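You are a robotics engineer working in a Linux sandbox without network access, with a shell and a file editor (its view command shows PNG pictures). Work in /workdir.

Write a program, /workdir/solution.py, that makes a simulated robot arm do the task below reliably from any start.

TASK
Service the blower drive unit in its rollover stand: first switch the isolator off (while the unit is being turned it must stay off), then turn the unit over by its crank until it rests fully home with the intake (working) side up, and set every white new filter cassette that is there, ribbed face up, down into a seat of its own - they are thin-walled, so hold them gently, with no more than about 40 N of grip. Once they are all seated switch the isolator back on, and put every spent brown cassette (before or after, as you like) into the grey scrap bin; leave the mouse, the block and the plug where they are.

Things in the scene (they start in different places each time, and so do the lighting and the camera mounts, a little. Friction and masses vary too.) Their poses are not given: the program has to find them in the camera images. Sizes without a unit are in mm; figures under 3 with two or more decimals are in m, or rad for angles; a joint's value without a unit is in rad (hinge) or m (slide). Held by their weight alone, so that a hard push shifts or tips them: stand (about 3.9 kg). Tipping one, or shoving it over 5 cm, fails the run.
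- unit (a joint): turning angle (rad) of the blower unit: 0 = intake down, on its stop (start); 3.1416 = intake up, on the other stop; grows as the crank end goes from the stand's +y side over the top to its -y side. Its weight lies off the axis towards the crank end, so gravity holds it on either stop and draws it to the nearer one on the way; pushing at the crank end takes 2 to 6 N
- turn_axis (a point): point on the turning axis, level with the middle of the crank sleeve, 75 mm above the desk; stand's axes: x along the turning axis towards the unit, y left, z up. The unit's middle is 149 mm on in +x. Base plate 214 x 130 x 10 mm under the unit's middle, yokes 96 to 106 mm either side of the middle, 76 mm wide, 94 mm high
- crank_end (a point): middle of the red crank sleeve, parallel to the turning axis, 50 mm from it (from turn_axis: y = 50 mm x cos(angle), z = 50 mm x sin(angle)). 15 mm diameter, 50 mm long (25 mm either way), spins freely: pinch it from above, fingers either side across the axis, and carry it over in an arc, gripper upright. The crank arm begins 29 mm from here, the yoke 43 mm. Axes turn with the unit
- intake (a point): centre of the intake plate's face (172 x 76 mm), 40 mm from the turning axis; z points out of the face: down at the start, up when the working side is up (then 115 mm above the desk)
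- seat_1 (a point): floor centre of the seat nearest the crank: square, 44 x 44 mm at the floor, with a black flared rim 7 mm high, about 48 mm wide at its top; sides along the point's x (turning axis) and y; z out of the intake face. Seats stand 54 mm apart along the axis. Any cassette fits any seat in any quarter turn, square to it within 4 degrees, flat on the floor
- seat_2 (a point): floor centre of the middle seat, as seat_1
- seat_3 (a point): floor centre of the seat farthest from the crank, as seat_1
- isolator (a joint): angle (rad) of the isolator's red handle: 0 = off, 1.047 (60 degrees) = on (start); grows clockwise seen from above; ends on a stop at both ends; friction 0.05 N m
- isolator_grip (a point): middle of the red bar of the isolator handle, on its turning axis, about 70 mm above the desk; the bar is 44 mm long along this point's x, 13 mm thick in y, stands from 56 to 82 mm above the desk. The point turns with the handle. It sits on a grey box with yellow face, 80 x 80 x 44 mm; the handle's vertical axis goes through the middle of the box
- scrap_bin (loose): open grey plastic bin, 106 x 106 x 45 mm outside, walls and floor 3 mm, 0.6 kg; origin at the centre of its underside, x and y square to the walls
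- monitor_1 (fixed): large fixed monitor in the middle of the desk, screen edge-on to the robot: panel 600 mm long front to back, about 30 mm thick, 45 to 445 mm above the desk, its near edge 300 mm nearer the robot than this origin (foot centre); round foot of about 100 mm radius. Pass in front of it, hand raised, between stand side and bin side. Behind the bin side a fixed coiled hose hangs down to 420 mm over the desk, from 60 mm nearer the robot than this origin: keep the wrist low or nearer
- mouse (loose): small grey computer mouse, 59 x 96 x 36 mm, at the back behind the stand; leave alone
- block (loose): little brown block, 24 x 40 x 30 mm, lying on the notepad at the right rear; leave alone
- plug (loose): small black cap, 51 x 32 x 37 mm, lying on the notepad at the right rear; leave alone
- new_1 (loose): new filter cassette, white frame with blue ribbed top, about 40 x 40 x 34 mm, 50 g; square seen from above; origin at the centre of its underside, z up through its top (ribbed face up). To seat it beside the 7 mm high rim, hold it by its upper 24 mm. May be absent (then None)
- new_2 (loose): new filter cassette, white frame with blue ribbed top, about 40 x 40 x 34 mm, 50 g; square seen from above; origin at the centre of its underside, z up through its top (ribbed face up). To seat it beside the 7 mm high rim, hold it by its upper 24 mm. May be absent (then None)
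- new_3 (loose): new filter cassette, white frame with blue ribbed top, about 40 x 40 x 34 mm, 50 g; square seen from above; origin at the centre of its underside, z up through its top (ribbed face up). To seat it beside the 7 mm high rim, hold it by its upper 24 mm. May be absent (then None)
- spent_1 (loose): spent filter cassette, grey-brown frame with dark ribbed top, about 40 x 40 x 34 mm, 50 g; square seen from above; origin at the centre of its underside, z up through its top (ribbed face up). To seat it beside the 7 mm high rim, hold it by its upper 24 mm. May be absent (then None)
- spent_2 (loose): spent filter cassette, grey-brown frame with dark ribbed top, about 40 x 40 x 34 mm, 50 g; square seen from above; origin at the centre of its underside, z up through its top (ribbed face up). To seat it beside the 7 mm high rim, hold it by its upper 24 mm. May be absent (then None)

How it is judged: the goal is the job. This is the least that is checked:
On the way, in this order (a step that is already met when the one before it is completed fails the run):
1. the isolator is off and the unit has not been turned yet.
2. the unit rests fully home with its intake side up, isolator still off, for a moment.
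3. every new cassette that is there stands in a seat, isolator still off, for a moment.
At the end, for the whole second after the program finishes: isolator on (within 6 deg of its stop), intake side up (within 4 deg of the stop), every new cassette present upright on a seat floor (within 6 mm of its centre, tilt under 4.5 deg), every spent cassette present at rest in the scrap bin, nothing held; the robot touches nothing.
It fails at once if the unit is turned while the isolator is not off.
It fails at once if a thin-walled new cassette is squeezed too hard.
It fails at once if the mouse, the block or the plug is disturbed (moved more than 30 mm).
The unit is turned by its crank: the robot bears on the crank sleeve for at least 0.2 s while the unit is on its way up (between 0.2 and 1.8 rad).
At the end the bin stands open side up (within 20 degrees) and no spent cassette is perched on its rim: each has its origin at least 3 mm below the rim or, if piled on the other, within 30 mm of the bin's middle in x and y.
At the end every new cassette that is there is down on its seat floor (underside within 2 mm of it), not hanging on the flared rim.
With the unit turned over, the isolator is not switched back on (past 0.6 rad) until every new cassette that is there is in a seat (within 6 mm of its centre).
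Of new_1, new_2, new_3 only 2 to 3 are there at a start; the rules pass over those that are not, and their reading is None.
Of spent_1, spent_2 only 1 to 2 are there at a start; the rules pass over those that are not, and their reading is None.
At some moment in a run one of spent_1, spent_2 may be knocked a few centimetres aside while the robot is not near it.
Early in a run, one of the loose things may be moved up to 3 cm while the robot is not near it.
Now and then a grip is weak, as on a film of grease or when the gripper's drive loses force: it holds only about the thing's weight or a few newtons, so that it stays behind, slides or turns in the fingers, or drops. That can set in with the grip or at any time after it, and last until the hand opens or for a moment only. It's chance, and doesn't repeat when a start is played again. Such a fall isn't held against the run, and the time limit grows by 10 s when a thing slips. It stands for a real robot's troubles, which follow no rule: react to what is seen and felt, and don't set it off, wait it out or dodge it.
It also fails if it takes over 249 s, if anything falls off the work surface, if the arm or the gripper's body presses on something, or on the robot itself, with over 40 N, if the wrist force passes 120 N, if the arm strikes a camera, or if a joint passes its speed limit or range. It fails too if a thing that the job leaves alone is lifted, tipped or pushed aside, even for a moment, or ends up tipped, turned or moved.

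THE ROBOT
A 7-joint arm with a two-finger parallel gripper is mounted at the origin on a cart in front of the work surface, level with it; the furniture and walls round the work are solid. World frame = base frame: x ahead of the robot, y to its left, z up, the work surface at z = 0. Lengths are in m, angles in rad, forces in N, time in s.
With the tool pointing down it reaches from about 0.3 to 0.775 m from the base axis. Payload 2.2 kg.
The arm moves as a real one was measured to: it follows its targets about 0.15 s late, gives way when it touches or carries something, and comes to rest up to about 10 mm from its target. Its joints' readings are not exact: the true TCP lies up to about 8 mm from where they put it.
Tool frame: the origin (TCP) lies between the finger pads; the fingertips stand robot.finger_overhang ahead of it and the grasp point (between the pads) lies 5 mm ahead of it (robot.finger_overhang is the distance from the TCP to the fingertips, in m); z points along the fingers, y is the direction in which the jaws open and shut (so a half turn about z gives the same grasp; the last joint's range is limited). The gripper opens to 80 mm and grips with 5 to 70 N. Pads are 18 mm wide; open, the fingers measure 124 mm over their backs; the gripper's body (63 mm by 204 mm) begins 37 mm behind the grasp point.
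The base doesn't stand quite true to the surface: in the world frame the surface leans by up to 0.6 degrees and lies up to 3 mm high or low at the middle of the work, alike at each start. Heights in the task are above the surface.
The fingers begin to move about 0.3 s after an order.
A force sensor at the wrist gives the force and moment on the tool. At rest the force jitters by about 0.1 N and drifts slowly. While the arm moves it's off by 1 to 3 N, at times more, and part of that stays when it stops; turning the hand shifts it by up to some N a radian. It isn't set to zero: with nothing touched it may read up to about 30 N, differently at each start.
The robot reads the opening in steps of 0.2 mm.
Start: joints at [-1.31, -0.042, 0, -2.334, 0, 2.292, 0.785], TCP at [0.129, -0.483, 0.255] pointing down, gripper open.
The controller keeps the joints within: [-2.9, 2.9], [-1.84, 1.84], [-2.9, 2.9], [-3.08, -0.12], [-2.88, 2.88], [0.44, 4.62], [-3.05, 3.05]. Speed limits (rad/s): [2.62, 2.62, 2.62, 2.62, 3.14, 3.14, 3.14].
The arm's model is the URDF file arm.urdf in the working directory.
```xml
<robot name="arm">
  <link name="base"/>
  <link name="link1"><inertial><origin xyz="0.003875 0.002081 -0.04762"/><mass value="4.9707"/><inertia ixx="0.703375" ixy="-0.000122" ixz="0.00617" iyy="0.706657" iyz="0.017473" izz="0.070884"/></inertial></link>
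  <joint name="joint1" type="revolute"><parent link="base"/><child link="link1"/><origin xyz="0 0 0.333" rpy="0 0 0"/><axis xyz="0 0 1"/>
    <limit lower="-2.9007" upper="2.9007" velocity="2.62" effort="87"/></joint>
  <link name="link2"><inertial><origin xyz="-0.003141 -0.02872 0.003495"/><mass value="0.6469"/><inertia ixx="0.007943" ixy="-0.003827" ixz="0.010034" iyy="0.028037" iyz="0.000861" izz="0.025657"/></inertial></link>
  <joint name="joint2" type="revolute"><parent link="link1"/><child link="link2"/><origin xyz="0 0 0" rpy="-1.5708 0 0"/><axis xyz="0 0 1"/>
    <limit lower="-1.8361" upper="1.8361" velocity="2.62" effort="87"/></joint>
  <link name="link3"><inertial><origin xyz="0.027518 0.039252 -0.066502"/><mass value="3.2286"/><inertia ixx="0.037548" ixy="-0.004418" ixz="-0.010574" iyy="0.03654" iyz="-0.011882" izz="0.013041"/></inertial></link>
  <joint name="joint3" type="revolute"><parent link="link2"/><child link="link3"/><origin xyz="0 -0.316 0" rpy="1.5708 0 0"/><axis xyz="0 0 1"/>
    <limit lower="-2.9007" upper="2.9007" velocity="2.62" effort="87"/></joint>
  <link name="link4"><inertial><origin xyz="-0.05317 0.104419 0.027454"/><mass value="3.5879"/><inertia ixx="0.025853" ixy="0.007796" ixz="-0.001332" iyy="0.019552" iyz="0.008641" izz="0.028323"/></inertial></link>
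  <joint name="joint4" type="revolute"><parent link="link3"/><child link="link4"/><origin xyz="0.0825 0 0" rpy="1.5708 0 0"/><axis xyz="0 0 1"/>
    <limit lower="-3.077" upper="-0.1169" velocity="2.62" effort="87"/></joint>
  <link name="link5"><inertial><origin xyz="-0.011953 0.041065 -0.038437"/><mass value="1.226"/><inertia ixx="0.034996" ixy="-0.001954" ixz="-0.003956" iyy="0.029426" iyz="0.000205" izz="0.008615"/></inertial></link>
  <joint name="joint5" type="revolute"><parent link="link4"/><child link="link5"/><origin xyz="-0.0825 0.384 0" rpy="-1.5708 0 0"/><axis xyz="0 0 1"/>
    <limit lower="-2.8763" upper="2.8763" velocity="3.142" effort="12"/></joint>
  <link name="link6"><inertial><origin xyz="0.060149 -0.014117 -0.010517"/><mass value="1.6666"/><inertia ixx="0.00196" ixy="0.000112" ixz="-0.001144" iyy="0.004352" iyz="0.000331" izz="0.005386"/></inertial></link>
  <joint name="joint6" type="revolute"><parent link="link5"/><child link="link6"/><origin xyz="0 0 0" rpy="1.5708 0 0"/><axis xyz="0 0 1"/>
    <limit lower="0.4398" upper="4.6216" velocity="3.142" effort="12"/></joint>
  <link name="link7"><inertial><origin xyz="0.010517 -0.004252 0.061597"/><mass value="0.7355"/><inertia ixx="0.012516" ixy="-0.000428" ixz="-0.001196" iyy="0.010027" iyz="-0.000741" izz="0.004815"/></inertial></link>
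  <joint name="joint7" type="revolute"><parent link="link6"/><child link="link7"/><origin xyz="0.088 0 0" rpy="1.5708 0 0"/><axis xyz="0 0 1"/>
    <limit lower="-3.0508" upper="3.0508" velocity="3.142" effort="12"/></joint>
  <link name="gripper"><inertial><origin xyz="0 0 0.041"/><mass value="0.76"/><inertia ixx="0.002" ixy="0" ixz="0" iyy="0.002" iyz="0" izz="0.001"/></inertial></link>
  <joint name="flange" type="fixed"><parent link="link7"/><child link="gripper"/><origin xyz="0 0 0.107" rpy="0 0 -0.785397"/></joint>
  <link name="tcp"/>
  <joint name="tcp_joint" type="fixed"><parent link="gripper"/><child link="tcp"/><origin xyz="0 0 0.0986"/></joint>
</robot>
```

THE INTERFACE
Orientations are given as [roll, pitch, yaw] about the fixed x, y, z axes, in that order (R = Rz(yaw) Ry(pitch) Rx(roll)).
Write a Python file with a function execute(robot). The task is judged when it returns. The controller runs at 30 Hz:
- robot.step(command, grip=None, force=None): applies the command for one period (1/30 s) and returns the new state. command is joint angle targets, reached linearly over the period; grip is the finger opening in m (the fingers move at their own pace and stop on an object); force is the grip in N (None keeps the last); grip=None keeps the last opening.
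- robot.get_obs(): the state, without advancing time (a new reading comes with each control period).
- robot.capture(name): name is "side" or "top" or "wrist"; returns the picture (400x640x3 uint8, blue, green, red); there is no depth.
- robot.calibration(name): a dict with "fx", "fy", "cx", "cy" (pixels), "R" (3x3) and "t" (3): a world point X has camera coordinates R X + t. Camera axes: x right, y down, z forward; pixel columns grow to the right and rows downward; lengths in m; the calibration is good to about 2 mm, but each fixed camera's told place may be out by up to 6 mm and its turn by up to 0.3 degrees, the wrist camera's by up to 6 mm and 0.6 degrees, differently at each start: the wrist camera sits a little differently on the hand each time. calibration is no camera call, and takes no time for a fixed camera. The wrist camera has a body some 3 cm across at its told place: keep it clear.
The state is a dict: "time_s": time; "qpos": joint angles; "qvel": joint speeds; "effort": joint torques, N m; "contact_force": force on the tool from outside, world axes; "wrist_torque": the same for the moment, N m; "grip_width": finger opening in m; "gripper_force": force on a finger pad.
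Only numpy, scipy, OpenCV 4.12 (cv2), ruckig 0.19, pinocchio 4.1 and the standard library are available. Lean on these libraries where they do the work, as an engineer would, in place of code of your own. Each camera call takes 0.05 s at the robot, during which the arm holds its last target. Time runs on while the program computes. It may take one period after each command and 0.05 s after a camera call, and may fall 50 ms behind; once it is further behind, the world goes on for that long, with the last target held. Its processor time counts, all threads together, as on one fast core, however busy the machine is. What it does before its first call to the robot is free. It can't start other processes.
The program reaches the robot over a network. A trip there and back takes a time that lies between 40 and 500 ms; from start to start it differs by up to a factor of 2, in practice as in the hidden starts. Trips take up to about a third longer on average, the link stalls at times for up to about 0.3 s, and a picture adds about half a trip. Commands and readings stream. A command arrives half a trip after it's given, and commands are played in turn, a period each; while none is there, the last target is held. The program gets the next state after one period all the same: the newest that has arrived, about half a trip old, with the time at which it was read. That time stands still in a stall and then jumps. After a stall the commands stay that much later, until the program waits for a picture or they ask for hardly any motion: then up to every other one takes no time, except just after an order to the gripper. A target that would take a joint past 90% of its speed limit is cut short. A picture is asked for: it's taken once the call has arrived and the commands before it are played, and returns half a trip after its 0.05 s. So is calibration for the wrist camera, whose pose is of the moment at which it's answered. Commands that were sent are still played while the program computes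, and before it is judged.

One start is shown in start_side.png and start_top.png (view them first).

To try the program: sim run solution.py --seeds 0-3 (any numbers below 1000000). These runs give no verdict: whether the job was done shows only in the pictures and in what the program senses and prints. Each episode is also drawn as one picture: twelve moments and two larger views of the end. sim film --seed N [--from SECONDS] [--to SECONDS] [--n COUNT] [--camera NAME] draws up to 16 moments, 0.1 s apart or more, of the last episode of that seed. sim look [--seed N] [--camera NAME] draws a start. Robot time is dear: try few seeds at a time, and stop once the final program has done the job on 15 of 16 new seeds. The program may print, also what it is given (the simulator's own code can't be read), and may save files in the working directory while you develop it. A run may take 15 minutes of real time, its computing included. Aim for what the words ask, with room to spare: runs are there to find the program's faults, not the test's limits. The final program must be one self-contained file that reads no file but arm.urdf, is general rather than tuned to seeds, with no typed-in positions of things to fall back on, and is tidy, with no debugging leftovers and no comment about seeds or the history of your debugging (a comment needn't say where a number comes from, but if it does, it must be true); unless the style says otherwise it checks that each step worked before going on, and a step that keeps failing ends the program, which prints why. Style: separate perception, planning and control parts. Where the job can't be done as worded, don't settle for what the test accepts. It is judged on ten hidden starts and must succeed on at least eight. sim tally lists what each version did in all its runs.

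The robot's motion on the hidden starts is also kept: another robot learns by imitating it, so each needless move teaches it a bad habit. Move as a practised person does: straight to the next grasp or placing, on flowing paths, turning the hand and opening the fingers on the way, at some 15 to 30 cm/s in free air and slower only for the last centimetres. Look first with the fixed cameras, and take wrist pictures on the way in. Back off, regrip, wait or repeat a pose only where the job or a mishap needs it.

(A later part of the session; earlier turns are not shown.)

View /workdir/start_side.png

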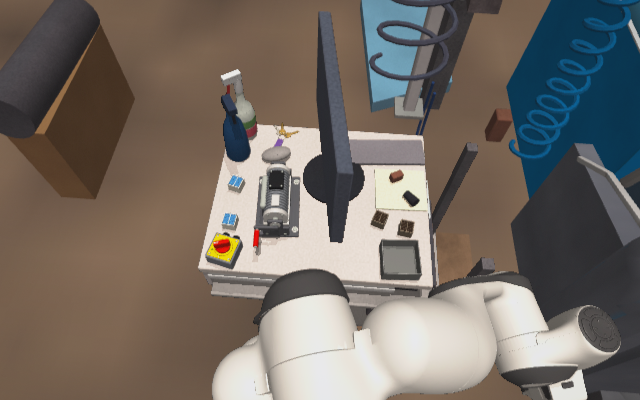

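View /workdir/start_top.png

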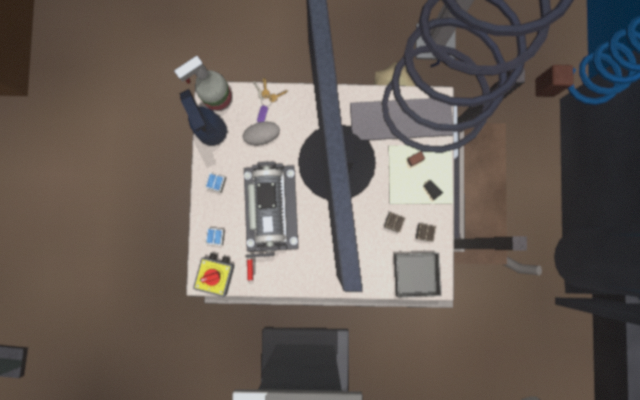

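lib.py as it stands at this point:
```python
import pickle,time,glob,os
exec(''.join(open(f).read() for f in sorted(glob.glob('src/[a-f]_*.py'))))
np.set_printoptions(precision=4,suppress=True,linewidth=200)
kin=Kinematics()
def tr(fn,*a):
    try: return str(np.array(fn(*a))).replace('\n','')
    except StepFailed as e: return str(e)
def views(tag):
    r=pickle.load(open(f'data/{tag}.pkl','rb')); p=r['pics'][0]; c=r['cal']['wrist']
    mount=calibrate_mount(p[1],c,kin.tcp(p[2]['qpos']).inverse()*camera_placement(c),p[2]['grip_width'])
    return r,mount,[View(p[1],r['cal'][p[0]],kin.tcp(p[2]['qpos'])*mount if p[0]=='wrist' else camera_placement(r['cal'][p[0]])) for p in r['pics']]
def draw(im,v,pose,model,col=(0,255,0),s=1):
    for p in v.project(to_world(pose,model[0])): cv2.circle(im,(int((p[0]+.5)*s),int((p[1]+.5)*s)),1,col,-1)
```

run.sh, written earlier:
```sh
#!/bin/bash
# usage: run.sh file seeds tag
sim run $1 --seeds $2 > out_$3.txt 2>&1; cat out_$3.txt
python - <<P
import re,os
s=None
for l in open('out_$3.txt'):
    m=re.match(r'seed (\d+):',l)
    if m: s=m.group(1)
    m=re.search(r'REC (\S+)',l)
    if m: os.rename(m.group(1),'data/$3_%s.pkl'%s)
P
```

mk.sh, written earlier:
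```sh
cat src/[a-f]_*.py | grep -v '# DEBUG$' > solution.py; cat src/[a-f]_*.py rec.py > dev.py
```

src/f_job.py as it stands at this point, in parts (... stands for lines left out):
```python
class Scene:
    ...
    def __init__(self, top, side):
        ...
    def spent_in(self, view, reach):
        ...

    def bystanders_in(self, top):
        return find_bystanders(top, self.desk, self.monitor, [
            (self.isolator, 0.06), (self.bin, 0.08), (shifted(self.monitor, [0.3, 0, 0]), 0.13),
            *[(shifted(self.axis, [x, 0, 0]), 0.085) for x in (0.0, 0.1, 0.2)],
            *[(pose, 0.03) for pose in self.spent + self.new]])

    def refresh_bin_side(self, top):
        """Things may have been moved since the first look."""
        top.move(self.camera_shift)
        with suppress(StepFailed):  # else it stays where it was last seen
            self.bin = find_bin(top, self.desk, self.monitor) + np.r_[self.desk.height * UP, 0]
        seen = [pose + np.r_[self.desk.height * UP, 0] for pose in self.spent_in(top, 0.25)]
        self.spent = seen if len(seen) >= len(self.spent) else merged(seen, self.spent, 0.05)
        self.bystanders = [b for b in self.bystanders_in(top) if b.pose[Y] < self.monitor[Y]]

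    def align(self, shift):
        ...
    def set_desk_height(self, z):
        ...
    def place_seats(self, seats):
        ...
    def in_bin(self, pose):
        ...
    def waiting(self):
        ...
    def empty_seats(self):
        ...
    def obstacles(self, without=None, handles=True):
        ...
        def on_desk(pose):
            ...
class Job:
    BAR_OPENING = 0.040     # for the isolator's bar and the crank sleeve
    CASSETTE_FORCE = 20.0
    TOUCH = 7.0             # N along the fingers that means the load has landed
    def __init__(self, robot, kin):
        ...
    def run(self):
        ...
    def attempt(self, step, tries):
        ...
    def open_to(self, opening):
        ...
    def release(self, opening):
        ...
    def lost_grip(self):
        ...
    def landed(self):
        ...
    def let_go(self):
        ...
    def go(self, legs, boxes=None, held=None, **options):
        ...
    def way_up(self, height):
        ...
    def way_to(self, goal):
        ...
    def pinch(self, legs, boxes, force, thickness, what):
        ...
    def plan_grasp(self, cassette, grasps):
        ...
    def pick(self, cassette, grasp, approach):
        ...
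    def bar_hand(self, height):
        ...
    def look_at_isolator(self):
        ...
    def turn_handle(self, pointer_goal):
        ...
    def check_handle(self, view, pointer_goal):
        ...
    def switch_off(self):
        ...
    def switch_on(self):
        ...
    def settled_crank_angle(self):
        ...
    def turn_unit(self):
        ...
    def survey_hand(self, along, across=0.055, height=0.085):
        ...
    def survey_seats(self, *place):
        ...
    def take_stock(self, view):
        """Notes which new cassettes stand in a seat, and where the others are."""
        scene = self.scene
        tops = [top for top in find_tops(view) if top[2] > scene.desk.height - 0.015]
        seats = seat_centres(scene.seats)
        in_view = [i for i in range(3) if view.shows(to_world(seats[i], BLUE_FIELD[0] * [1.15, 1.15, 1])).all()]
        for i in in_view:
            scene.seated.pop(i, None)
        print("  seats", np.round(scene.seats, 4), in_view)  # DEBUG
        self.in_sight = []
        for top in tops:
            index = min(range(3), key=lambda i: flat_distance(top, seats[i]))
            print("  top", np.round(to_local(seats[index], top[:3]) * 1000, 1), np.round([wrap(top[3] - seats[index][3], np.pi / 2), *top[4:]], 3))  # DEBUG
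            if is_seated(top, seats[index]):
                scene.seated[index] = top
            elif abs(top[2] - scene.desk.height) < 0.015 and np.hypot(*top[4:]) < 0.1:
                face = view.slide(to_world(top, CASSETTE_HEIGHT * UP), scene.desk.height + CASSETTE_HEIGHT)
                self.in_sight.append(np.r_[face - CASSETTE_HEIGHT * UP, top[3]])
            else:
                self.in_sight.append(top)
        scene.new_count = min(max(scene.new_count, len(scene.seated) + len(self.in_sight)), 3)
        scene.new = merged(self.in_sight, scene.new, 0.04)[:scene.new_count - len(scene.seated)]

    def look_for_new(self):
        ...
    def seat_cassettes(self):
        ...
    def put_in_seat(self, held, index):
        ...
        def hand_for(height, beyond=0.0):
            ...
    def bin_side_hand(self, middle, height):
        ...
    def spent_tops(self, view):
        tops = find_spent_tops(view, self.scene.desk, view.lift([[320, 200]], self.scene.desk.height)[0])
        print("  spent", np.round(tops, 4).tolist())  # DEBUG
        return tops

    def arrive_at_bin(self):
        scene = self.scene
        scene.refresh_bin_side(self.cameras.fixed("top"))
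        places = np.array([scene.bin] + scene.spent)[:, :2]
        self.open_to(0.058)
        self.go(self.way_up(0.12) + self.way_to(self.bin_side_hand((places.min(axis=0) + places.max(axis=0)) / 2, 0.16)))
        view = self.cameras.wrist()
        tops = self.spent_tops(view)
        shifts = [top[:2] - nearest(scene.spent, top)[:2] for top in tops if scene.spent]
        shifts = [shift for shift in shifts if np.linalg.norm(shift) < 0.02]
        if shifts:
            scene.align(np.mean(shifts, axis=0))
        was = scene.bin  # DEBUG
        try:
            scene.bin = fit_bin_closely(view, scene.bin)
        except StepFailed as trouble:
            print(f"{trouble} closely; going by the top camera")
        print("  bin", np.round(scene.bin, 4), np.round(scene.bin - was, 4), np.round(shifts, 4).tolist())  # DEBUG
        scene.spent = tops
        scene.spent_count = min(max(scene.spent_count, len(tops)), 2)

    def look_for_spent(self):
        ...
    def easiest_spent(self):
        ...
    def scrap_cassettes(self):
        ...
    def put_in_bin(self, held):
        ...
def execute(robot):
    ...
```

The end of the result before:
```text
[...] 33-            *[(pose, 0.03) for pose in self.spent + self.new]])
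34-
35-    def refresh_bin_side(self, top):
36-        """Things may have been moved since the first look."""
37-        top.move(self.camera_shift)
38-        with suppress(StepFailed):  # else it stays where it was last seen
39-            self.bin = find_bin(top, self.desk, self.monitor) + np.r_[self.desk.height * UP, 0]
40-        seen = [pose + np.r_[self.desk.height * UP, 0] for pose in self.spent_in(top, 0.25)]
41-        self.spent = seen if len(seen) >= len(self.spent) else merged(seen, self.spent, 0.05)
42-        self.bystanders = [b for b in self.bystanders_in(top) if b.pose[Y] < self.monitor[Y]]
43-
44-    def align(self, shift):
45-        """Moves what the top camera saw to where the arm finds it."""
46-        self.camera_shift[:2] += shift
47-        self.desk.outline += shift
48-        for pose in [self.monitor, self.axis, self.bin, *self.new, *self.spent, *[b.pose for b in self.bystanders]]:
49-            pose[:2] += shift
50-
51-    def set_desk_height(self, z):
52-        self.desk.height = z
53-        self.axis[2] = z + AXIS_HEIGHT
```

```bash
cd /workdir && python - <<'E'
def sub(f,a,b):
    s=open(f).read(); assert s.count(a)==1,(f,a,s.count(a)); open(f,'w').write(s.replace(a,b))
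f='src/f_job.py'
sub(f,'''    def refresh_bin_side(''','''    def recognise(self, cassettes):
        """A cassette seen close up is no bystander, whatever it seemed from afar."""
        self.bystanders = [b for b in self.bystanders if not confirmed([b.pose], cassettes, 0.025)]

    def refresh_bin_side(''')
sub(f,'''        scene.new_count = min(max(''','''        scene.recognise(self.in_sight)
        scene.new_count = min(max(''')
sub(f,'''.tolist())  # DEBUG
        return tops
''','''.tolist())  # DEBUG
        self.scene.recognise(tops)
        return tops
''')
E
sh mk.sh; ./run.sh dev.py 11,13,14,15,177 r6 | grep -v "^      \(seats\|top\|short\|held\)"
```

```text
seed 11: ran (62.38 s, 0.35 s of it while the program computed)
  peaks (forces smoothed over 0.04 s; joint_speed as a share of its limit): {'wrist_N': 15.85, 'joint_speed': 0.53}
  printed:
      binscore 0.32
      handle 0.002
      roll 0.35000000000000003 [0.4637 0.0662 0.0828 0.0698]
      grasp [0.668 0.231 0.034 0.    0.1   3.334 0.   ] [-0.0019  0.0098  0.024 ] 0.076 [0.00977557] 0.013
      grasp [0.606 0.222 0.034 0.    0.1   3.4   0.   ] [0.    0.    0.024] 0.056 [0.00547712] 0.067
      grasp [0.535 0.217 0.034 0.    0.1   3.374 0.   ] [-0.0032  0.0136  0.024 ] 0.08 [0.00699944] 0.066
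      handle 0.036
      binscore 0.32
      spent [[0.6109, -0.2096, 0.0131, 0.9482], [0.5482, -0.3182, 0.0102, 1.2391]]
      bin [ 0.4485 -0.2949  0.0104  0.0135] [ 0.0007  0.0014 -0.     -0.0155] [[-0.0036, -0.01], [-0.003, -0.0098]]
      grasp [ 0.611 -0.21   0.036  0.     0.45   0.948  1.1  ] [0.     0.     0.0233] 0.058 [0.00660907] 0.022
      place [0.449, -0.319, 0.041, -0.001, 0.444, 1.585, 1.1] [0.0065]
      spent [[0.5486, -0.3175, 0.0095, 1.2475], [0.452, -0.3154, 0.0102, 1.597]]
      grasp [ 0.549 -0.318  0.031  0.     0.15   2.818  1.1  ] [0.     0.     0.0217] 0.058 [0.0110384] 0.071
      place [0.448, -0.269, 0.04, -0.001, 0.148, 1.584, 1.1] [0.0045]
      spent [[0.4518, -0.3145, 0.0117, 1.5995], [0.4479, -0.2688, 0.0107, 0.0352]]
    REC data/run670633376615.pkl
seed 13: ran (53.83 s, 0.53 s of it while the program computed)
  peaks (forces smoothed over 0.04 s; joint_speed as a share of its limit): {'wrist_N': 14.54, 'joint_speed': 0.54}
  printed:
      binscore 0.48
      handle 0.02
      roll 0.05 [ 0.4498  0.0823  0.0833 -0.0207]
      grasp [0.671 0.224 0.035 0.    0.    3.106 0.   ] [0.0002 0.005  0.024 ] 0.066 [0.00902264] 0.019
      grasp [0.605 0.227 0.035 0.    0.1   3.278 0.   ] [-0.0007  0.005   0.024 ] 0.066 [0.00830874] 0.061
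      handle 0.033
      binscore 0.48
      spent [[0.5563, -0.3177, 0.0102, 1.3425], [0.5478, -0.2395, 0.0112, 1.4837]]
      bin [ 0.4546 -0.2906  0.0105  0.1009] [-0.0011  0.0006 -0.      0.0047] [[-0.0012, -0.0078], [-0.0012, -0.0085]]
      grasp [ 0.556 -0.318  0.032  0.     0.15   2.913  1.1  ] [0.     0.     0.0217] 0.058 [0.01157113] 0.072
      place [0.478, -0.288, 0.04, 0.001, 0.15, 3.242, 1.1] [0.0065]
      spent [[0.5478, -0.2397, 0.0092, 1.4862], [0.4809, -0.2884, 0.0113, 1.6393]]
      grasp [ 0.548 -0.24   0.034 -0.15   0.15   3.057  1.1  ] [0.     0.     0.0248] 0.058 [0.00665864] 0.026
      place [0.431, -0.293, 0.043, -0.15, 0.149, 3.242, 1.1] [0.0065]
      spent [[0.4347, -0.2948, 0.0105, 1.6818], [0.4798, -0.2881, 0.0108, 1.6506]]
    REC data/run663897192810.pkl
seed 14: ran (63.63 s, 0.6 s of it while the program computed)
  peaks (forces smoothed over 0.04 s; joint_speed as a share of its limit): {'wrist_N': 14.56, 'joint_speed': 0.68}
  printed:
      binscore 0.57
      handle 0.047
      roll 0.4 [0.4616 0.0634 0.0835 0.0663]
      grasp [0.669 0.226 0.035 0.    0.1   3.205 0.   ] [-0.0003  0.005   0.024 ] 0.066 [0.00980753] 0.01
      grasp [0.608 0.223 0.035 0.    0.1   2.869 0.   ] [0.0027 0.0096 0.024 ] 0.076 [0.00669977] 0.065
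      grasp [0.533 0.218 0.035 0.    0.1   2.857 0.   ] [0.    0.    0.024] 0.056 [0.0072714] 0.066
      handle 0.005
      binscore 0.57
      spent [[0.5276, -0.2026, 0.0095, 1.691], [0.5467, -0.324, 0.0125, 1.8252]]
      bin [ 0.4537 -0.2955  0.0112 -0.0622] [-0.0045 -0.0016 -0.     -0.011 ] [[-0.0024, -0.009], [-0.0055, -0.0084]]
      grasp [ 0.528 -0.203  0.033  0.     0.45   1.691  1.1  ] [0.     0.     0.0232] 0.058 [-0.00102162] 0.034
      place [0.452, -0.32, 0.042, 0.001, 0.445, 1.509, 1.1] [0.0065]
      spent []
      spent [[0.5467, -0.3253, 0.0101, 1.8271], [0.4518, -0.3176, 0.0118, 1.503]]
      grasp [ 0.547 -0.325  0.032  0.     0.15   0.256  1.1  ] [0.     0.     0.0217] 0.058 [0.00757568] 0.061
      place [0.455, -0.272, 0.041, -0.001, 0.148, 1.508, 1.1] [0.00556583]
      spent [[0.454, -0.3157, 0.013, 1.5064], [0.4577, -0.2685, 0.0114, -0.0127]]
    REC data/run667653076271.pkl
seed 15: ran (54.53 s, 0.49 s of it while the program computed)
  peaks (forces smoothed over 0.04 s; joint_speed as a share of its limit): {'wrist_N': 14.62, 'joint_speed': 0.53}
  printed:
      binscore 0.37
      handle 0.037
      roll 0.4 [0.4523 0.0622 0.0839 0.0491]
      grasp [0.674 0.212 0.037 0.2   0.1   3.386 0.   ] [-0.0024  0.0097  0.026 ] 0.076 [0.00617319] 0.021
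      grasp [0.54  0.22  0.035 0.    0.1   2.944 0.   ] [0.001  0.0049 0.024 ] 0.066 [0.00713131] 0.066
      handle 0.016
      binscore 0.37
      spent [[0.5819, -0.2428, 0.0106, 1.4066], [0.5753, -0.3166, 0.0119, 1.9439]]
      bin [ 0.4541 -0.2897  0.0108 -0.0715] [ 0.0034  0.0013 -0.     -0.0125] [[-0.0128, -0.0093], [-0.0026, -0.0089]]
      grasp [ 0.582 -0.243  0.033  0.     0.3    1.407  1.1  ] [0.     0.     0.0225] 0.058 [0.00678054] 0.045
      place [0.452, -0.314, 0.041, 0.0, 0.295, 1.5, 1.1] [0.0065]
      spent [[0.4549, -0.3125, 0.012, 1.5296], [0.5743, -0.3184, 0.0085, 1.9423]]
      grasp [ 0.574 -0.318  0.031  0.     0.3    1.942  1.1  ] [0.     0.     0.0225] 0.058 [0.00625162] 0.067
      place [0.456, -0.266, 0.041, -0.001, 0.299, 1.5, 1.1] [0.0056206]
      spent [[0.4536, -0.3122, 0.0114, 1.5277], [0.4545, -0.2699, 0.0102, 1.5443]]
    REC data/run672256769326.pkl
seed 177: ran (64.4 s, 0.48 s of it while the program computed)
  peaks (forces smoothed over 0.04 s; joint_speed as a share of its limit): {'wrist_N': 14.55, 'joint_speed': 0.53}
  printed:
      binscore 0.33
      handle 0.028
      roll 0.05 [ 0.461   0.0843  0.0832 -0.0259]
      grasp [0.677 0.227 0.034 0.    0.1   2.911 0.   ] [0.0032 0.0136 0.024 ] 0.08 [0.00600252] 0.007
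    19.4 s, seat_cassettes: the cassette slipped out of the fingers
      grasp [0.677 0.227 0.034 0.    0.1   2.912 0.   ] [0.    0.    0.024] 0.056 [0.0062126] 0.007
      grasp [0.605 0.226 0.034 0.    0.1   3.055 0.   ] [0.0004 0.005  0.024 ] 0.066 [0.00746889] 0.065
      grasp [0.539 0.223 0.034 0.    0.1   3.119 0.   ] [0.0003 0.014  0.024 ] 0.08 [0.00509327] 0.062
      handle 0.025
      binscore 0.33
      spent [[0.5532, -0.2317, 0.0077, 1.5858], [0.602, -0.3547, 0.0108, 1.2493]]
      bin [ 0.4526 -0.2942  0.0105 -0.109 ] [ 0.0038  0.001  -0.     -0.0051] [[-0.0038, -0.0097], [-0.0038, -0.0101]]
      grasp [ 0.553 -0.232  0.029  0.     0.15   1.586  1.1  ] [0.     0.     0.0218] 0.058 [0.00236989] 0.015
      place [0.45, -0.318, 0.041, 0.001, 0.149, 1.461, 1.1] [0.0065]
      spent [[0.4511, -0.3204, 0.0108, 1.4595], [0.6021, -0.355, 0.0092, 1.2537]]
      grasp [ 0.602 -0.355  0.032  0.     0.3    1.254  1.1  ] [0.     0.     0.0225] 0.05 [0.00578916] 0.08
      place [0.455, -0.271, 0.041, 0.001, 0.298, 1.462, 1.1] [0.0065]
      spent [[0.455, -0.2753, 0.0103, 1.4787], [0.4512, -0.3199, 0.0115, 1.47]]
    REC data/run718214283498.pkl
seed 11 drawn, picture: /workdir/pics/film_133_11.png
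seed 13 drawn, picture: /workdir/pics/film_133_13.png
seed 14 drawn, picture: /workdir/pics/film_133_14.png
seed 15 drawn, picture: /workdir/pics/film_133_15.png
seed 177 drawn, picture: /workdir/pics/film_133_177.png
5 run
```

```bash
cd /workdir && python an.py r6_14 "range(13,22)" 42 64
```

View /workdir/pics/a.png

View /workdir/pics/film_133_14.png

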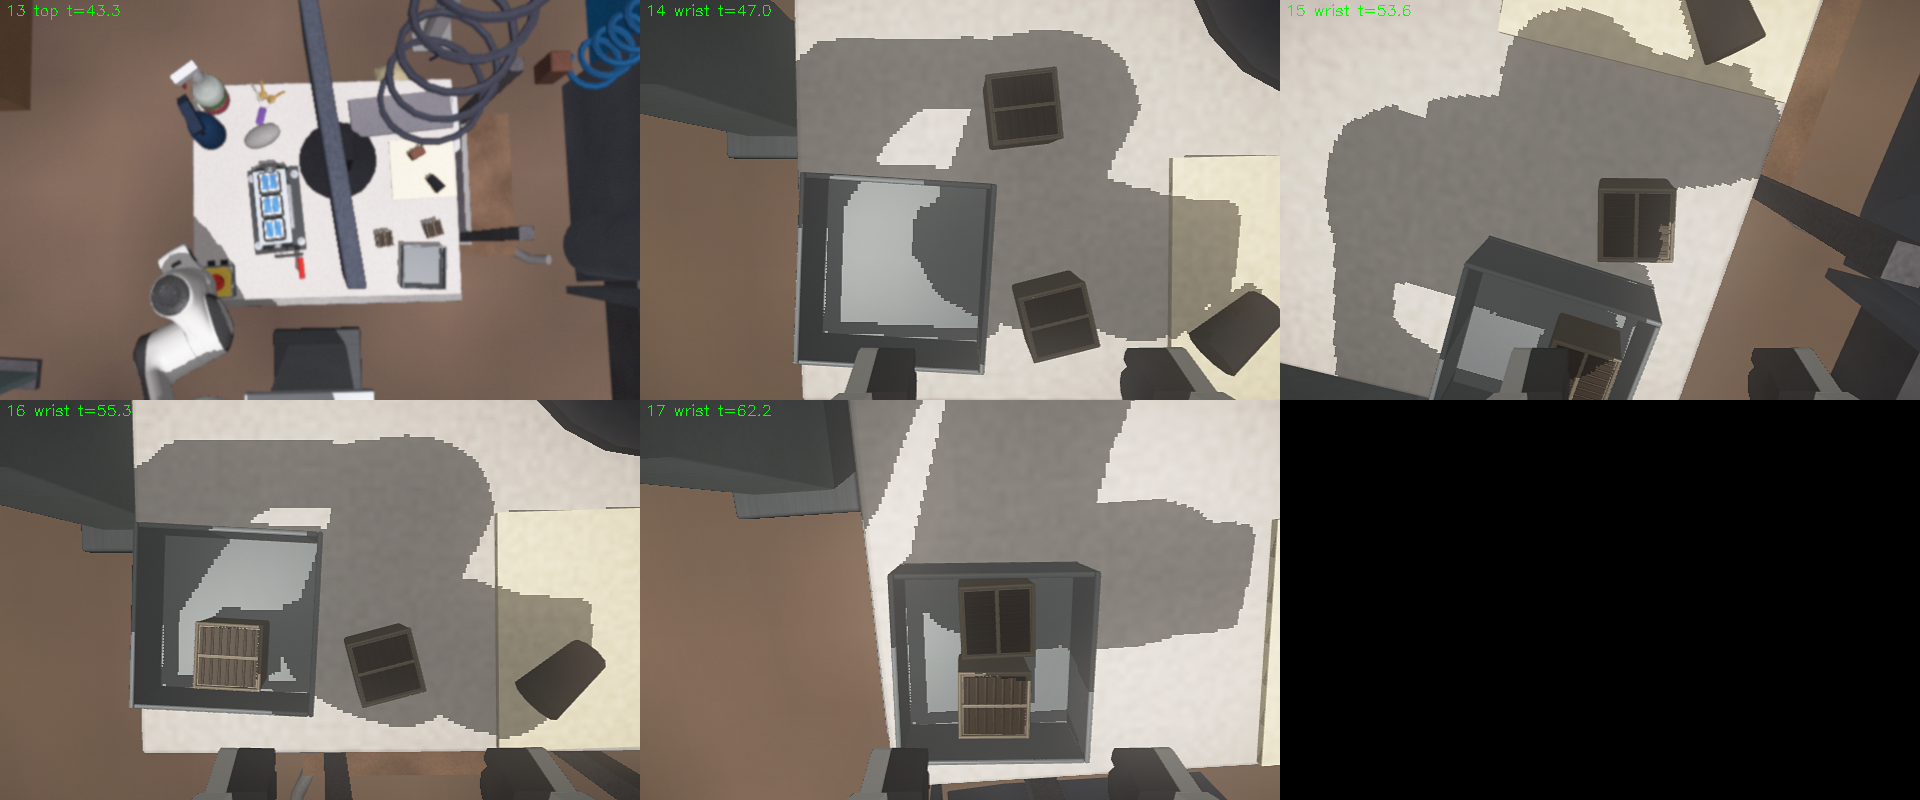

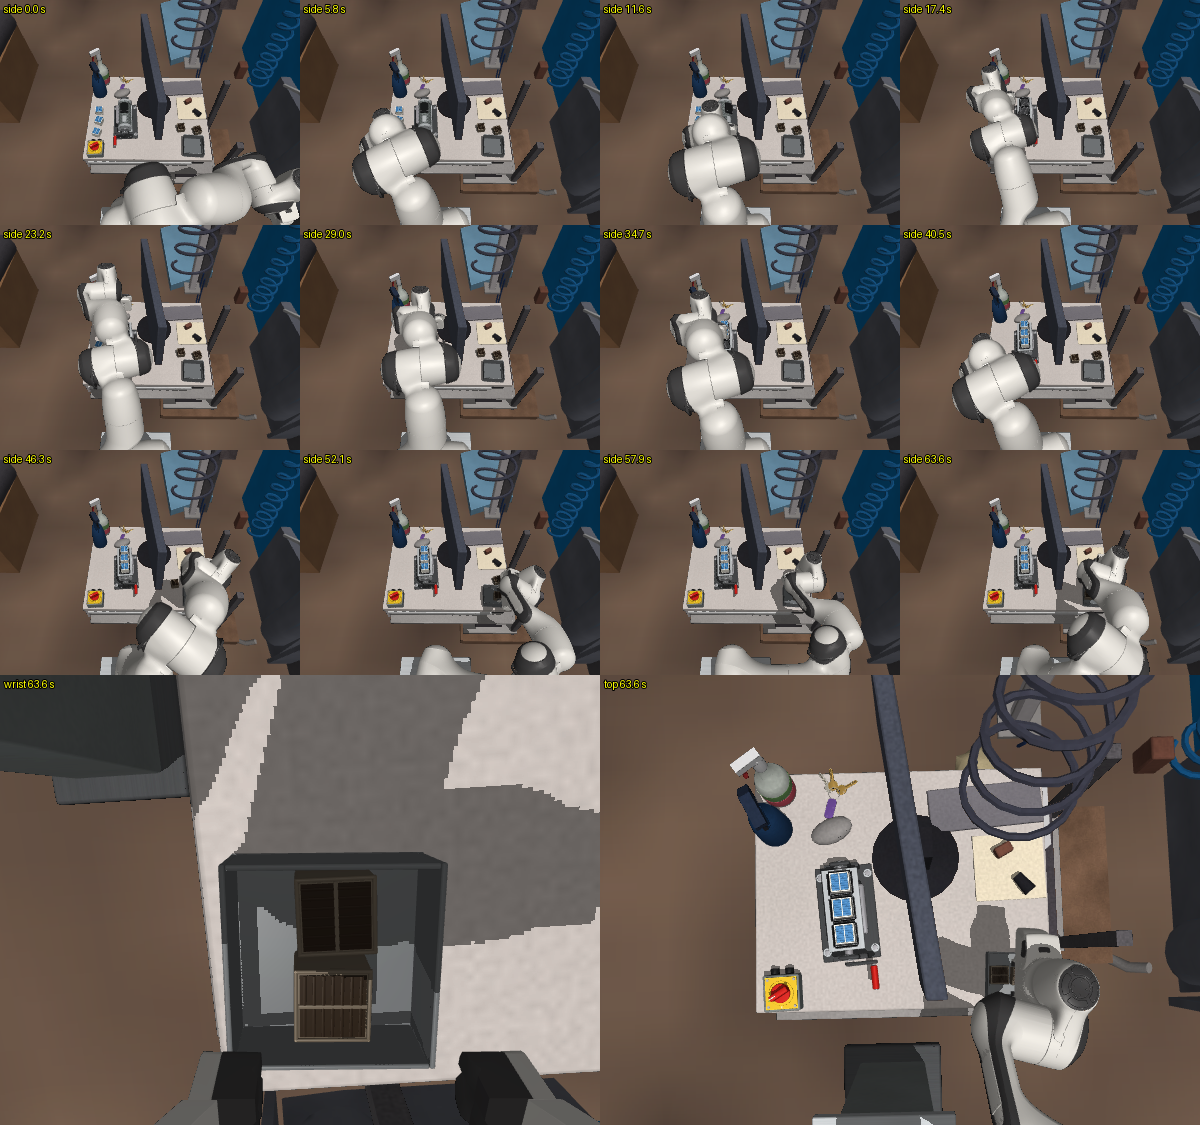

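```bash
cd /workdir && cat > t16.py <<'E'
from lib import *
import io,contextlib
r,m,V=views('r6_14')
with contextlib.redirect_stdout(io.StringIO()): sc=Scene(V[1],V[2])
desk=sc.desk; desk.height=0.0105; view=V[15]; near=view.lift([[320,200]],desk.height)[0]
plan = Plan(view, (near[0], near[1], desk.height + CASSETTE_HEIGHT), 0.18, 0.0012)
b=brown_mask(plan, desk, 0.01); bal=balanced(plan,desk)
brown = cv2.morphologyEx(np.uint8(b), cv2.MORPH_CLOSE, plan.disc(0.006))
e=cv2.erode(brown, plan.disc(0.028)) & plan.inside(desk.outline); print(e.sum(), find_spent_tops(view,desk,near))
cv2.imwrite('pics/a.png',cv2.resize(np.hstack([bal,cv2.cvtColor(np.uint8(b*100+e*155),8)]),None,fx=3,fy=3))
E
python t16.py
```

View /workdir/pics/a.png

```text
90 [array([ 0.546 , -0.3241,  0.0101,  1.8218])]
```

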